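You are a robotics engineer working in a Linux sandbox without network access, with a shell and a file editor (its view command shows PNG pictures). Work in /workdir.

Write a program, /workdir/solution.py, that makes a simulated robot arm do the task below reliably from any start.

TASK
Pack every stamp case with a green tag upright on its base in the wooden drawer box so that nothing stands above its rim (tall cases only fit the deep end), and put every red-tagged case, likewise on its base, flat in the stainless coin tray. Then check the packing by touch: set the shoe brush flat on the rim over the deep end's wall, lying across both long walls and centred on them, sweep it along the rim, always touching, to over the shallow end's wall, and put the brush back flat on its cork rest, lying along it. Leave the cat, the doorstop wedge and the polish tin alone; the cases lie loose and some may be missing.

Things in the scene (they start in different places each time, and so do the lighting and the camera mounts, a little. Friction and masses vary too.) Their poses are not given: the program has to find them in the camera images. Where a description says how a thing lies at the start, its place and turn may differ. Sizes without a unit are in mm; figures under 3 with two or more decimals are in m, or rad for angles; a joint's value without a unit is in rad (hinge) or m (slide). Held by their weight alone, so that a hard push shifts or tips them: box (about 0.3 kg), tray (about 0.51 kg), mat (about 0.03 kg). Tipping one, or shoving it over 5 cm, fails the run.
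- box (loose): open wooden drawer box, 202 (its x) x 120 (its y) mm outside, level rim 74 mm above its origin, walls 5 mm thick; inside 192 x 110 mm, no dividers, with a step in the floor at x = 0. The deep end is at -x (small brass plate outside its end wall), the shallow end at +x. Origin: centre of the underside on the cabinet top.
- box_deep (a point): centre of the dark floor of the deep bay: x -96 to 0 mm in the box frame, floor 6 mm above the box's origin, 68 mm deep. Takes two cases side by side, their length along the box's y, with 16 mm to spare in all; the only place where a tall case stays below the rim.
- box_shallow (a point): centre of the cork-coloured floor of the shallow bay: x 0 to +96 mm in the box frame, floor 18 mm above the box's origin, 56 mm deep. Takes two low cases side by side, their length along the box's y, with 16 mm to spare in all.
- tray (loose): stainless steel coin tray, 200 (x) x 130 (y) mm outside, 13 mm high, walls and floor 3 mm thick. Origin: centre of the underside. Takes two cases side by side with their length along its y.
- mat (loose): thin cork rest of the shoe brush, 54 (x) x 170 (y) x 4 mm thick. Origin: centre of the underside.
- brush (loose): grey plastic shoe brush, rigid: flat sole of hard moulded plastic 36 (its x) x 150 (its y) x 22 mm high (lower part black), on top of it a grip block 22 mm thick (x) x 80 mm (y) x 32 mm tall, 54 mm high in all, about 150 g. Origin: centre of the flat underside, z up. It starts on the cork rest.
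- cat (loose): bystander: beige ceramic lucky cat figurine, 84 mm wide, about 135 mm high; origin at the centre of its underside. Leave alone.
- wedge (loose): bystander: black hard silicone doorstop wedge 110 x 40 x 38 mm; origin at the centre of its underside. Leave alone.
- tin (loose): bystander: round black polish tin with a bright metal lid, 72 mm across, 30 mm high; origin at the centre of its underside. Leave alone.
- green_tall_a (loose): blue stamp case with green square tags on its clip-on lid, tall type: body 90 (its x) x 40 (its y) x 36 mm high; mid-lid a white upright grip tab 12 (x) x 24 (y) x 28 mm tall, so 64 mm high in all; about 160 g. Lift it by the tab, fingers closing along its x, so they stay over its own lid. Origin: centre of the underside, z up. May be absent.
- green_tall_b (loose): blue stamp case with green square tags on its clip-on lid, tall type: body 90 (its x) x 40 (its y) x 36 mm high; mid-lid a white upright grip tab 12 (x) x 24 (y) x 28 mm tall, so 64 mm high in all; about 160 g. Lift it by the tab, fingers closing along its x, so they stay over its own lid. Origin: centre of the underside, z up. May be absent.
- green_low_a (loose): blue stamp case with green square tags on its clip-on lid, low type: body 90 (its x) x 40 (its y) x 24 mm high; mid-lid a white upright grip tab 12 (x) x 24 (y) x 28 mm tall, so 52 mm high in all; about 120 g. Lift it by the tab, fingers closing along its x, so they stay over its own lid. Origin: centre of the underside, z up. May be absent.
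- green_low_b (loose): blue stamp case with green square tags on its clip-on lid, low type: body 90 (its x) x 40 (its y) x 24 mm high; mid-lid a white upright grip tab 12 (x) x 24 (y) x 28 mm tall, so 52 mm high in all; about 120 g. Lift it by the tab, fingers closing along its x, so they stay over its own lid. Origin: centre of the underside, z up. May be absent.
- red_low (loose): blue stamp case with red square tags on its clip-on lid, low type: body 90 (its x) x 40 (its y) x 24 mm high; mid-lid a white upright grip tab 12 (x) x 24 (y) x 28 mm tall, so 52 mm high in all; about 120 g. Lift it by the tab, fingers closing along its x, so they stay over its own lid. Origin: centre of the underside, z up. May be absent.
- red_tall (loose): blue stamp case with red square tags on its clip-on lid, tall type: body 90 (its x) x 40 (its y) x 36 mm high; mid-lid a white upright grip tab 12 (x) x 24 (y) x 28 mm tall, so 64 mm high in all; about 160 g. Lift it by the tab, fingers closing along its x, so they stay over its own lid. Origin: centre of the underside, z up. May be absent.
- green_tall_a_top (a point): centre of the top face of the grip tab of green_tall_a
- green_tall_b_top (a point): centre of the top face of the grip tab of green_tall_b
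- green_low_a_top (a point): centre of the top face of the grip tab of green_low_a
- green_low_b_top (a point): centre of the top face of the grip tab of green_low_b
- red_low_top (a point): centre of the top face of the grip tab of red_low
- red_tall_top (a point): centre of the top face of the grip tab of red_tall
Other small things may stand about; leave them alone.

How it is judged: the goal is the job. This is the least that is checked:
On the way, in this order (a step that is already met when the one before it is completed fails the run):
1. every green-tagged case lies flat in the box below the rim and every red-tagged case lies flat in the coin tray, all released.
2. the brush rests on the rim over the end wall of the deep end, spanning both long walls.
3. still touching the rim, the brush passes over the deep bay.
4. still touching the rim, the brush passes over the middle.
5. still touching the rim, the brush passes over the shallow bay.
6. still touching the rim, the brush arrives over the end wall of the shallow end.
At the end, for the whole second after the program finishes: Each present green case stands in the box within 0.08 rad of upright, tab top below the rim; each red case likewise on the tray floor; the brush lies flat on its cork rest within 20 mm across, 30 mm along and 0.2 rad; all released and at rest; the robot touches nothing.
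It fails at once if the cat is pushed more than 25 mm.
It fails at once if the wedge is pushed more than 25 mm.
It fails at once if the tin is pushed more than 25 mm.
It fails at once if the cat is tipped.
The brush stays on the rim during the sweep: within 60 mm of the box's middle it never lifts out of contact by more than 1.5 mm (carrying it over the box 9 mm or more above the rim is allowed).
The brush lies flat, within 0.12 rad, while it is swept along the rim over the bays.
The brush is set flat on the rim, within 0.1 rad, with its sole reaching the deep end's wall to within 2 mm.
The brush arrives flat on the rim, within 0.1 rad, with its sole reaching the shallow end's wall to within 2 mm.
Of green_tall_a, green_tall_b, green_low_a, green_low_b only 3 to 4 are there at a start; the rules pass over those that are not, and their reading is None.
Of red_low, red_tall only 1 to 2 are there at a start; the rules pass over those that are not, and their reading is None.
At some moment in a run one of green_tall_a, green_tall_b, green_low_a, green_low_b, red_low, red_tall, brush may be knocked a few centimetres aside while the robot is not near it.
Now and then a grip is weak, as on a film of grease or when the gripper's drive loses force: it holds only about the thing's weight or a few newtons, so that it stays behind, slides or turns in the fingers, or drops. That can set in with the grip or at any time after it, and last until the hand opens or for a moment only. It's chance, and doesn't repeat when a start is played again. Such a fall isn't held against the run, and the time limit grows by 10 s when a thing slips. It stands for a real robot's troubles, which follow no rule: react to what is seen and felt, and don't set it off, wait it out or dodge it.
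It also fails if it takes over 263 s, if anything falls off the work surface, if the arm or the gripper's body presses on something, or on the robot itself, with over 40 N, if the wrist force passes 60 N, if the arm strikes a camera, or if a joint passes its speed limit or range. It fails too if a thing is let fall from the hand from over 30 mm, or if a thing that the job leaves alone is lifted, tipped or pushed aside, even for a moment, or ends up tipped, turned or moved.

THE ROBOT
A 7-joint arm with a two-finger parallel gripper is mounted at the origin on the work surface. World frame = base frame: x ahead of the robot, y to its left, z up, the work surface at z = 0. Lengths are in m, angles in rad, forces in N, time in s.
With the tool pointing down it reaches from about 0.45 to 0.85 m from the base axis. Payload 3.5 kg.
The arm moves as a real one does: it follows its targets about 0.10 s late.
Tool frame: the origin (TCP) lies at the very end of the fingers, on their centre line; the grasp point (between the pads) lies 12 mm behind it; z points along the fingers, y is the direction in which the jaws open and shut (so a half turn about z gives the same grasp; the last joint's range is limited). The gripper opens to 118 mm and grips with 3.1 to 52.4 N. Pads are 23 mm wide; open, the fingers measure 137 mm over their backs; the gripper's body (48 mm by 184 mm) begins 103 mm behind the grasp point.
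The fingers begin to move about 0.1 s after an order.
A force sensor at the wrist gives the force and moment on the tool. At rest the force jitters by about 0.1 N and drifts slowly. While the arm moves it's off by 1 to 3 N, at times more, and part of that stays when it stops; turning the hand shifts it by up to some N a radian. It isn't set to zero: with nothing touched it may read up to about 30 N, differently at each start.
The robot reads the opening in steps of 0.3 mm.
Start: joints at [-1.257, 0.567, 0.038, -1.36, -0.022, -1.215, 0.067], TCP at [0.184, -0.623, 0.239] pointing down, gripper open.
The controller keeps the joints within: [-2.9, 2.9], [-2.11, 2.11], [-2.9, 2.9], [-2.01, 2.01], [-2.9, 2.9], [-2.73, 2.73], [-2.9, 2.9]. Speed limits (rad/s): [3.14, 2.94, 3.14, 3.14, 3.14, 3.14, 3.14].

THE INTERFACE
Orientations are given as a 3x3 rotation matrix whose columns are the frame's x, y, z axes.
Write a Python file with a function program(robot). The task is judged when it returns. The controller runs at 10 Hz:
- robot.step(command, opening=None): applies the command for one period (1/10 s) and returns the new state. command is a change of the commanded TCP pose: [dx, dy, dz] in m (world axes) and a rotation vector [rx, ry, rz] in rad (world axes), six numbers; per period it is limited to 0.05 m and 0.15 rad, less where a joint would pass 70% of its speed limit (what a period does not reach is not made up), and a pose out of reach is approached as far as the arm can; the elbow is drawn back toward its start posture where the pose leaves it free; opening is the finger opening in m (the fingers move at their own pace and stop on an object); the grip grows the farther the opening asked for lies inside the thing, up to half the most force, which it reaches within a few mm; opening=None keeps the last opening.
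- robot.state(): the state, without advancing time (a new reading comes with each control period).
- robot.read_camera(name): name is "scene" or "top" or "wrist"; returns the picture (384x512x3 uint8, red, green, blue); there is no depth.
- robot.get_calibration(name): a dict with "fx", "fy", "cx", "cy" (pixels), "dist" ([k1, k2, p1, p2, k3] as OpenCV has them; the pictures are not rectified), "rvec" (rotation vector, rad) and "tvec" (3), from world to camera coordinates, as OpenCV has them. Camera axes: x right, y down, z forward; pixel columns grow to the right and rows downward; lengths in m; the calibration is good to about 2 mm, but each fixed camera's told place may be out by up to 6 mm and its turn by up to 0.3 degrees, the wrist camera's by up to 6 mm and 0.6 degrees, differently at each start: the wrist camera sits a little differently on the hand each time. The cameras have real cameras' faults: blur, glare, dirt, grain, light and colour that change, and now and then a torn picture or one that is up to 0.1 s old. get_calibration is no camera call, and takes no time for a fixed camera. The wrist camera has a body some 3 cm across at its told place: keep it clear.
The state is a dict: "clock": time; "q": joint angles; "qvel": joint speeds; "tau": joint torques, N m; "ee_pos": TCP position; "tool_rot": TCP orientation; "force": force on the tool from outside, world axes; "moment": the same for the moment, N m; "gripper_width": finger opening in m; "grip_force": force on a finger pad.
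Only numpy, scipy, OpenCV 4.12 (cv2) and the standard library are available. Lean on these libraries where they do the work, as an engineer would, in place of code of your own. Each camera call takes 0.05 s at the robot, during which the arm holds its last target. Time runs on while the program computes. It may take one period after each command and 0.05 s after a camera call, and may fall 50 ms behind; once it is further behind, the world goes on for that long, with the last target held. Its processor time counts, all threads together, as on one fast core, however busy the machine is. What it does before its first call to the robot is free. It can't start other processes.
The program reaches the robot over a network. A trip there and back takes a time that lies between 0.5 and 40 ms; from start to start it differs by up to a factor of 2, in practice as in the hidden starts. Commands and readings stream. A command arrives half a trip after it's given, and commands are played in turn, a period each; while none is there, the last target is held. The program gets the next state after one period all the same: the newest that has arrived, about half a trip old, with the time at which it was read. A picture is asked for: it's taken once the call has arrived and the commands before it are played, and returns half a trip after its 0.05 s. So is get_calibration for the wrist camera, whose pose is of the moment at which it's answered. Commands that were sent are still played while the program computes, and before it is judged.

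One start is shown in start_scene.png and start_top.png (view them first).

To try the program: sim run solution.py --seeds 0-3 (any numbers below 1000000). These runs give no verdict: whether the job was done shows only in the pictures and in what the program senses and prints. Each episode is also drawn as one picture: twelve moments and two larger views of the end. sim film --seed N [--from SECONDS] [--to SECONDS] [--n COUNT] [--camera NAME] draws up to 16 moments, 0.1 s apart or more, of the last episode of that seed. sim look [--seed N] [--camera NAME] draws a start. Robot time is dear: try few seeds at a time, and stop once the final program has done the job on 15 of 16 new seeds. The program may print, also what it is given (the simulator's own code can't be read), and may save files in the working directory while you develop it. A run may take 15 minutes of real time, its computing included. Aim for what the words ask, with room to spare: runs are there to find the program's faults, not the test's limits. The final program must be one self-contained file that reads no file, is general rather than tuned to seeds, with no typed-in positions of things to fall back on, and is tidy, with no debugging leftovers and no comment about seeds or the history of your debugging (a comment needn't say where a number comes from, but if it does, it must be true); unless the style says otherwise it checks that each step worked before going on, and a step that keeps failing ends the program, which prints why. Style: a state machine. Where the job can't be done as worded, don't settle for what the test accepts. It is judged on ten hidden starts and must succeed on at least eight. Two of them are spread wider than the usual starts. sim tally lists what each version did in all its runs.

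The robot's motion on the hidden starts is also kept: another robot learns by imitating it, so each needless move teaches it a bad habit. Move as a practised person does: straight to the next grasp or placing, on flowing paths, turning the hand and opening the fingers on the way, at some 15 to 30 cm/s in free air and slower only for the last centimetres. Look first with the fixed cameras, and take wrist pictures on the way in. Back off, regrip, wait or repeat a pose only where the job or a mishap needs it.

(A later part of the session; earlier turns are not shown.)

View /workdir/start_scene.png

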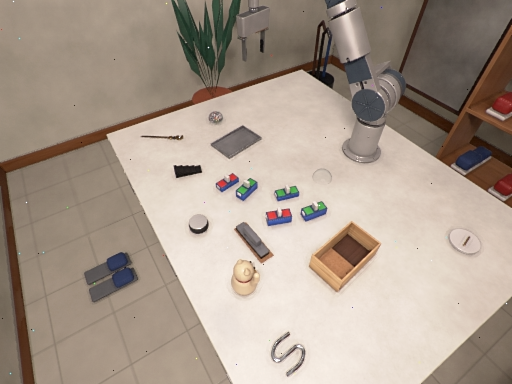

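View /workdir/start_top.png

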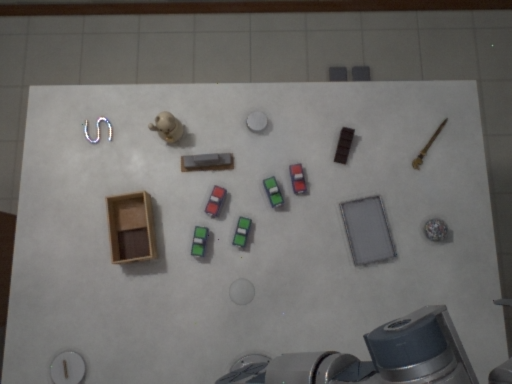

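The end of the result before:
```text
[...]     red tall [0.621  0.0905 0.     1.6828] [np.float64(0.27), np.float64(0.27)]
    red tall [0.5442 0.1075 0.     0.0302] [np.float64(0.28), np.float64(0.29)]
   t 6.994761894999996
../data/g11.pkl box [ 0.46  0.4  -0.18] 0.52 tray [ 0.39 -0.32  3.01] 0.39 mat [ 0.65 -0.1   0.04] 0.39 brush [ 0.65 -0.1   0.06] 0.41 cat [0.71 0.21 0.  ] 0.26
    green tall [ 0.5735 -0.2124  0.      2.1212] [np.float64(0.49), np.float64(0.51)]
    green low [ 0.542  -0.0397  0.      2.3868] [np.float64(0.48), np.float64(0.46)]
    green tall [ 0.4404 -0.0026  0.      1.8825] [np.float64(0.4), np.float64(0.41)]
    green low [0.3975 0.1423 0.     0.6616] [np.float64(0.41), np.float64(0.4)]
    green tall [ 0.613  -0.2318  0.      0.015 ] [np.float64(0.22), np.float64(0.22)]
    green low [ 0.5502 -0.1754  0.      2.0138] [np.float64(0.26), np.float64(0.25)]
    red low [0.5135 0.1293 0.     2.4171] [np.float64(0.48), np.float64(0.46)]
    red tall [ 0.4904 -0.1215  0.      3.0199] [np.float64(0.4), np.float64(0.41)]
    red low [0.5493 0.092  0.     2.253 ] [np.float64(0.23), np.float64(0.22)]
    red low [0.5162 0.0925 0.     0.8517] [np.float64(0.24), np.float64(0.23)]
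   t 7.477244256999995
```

```bash
cd /workdir/dev; OMP_NUM_THREADS=1 python3 -m cProfile -s tottime t1.py ../data/g{8..11}.pkl | grep -A22 "function calls"; lscpu | grep -E "Model name|MHz"
```

View /workdir/pics/det2.png

```text
         2153029 function calls (2138150 primitive calls) in 30.432 seconds

   Ordered by: internal time

   ncalls  tottime  percall  cumtime  percall filename:lineno(function)
     1348   23.359    0.017   23.359    0.017 {filter2D}
    16352    0.810    0.000    1.582    0.000 <string>:186(project)
    50384    0.644    0.000    0.644    0.000 {method 'reduce' of 'numpy.ufunc' objects}
     2320    0.466    0.000    3.922    0.002 <string>:214(__init__)
    43696    0.364    0.000    0.373    0.000 <string>:40(apply)
     4376    0.277    0.000    0.607    0.000 <string>:120(hides)
      400    0.251    0.001    4.500    0.011 <string>:255(fit)
     1348    0.238    0.000    0.480    0.000 <string>:341(patch)
    18892    0.164    0.000    0.186    0.000 shape_base.py:380(stack)
    41592    0.154    0.000    0.154    0.000 _methods.py:98(_clip)
    23056    0.139    0.000    0.296    0.000 <string>:36(inverse)
    11600    0.123    0.000    1.159    0.000 <string>:227(moved)
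     2400    0.117    0.000    0.117    0.000 {remap}
      528    0.106    0.000    0.334    0.001 <string>:381(agreed)
        8    0.105    0.013    0.376    0.047 lib.py:4(draw)
    27003    0.090    0.000    0.127    0.000 _twodim_base_impl.py:176(eye)
        1    0.088    0.088    0.088    0.088 {imwrite}
     1056    0.086    0.000    0.086    0.000 {dilate}
bash: lscpu: command not found
```

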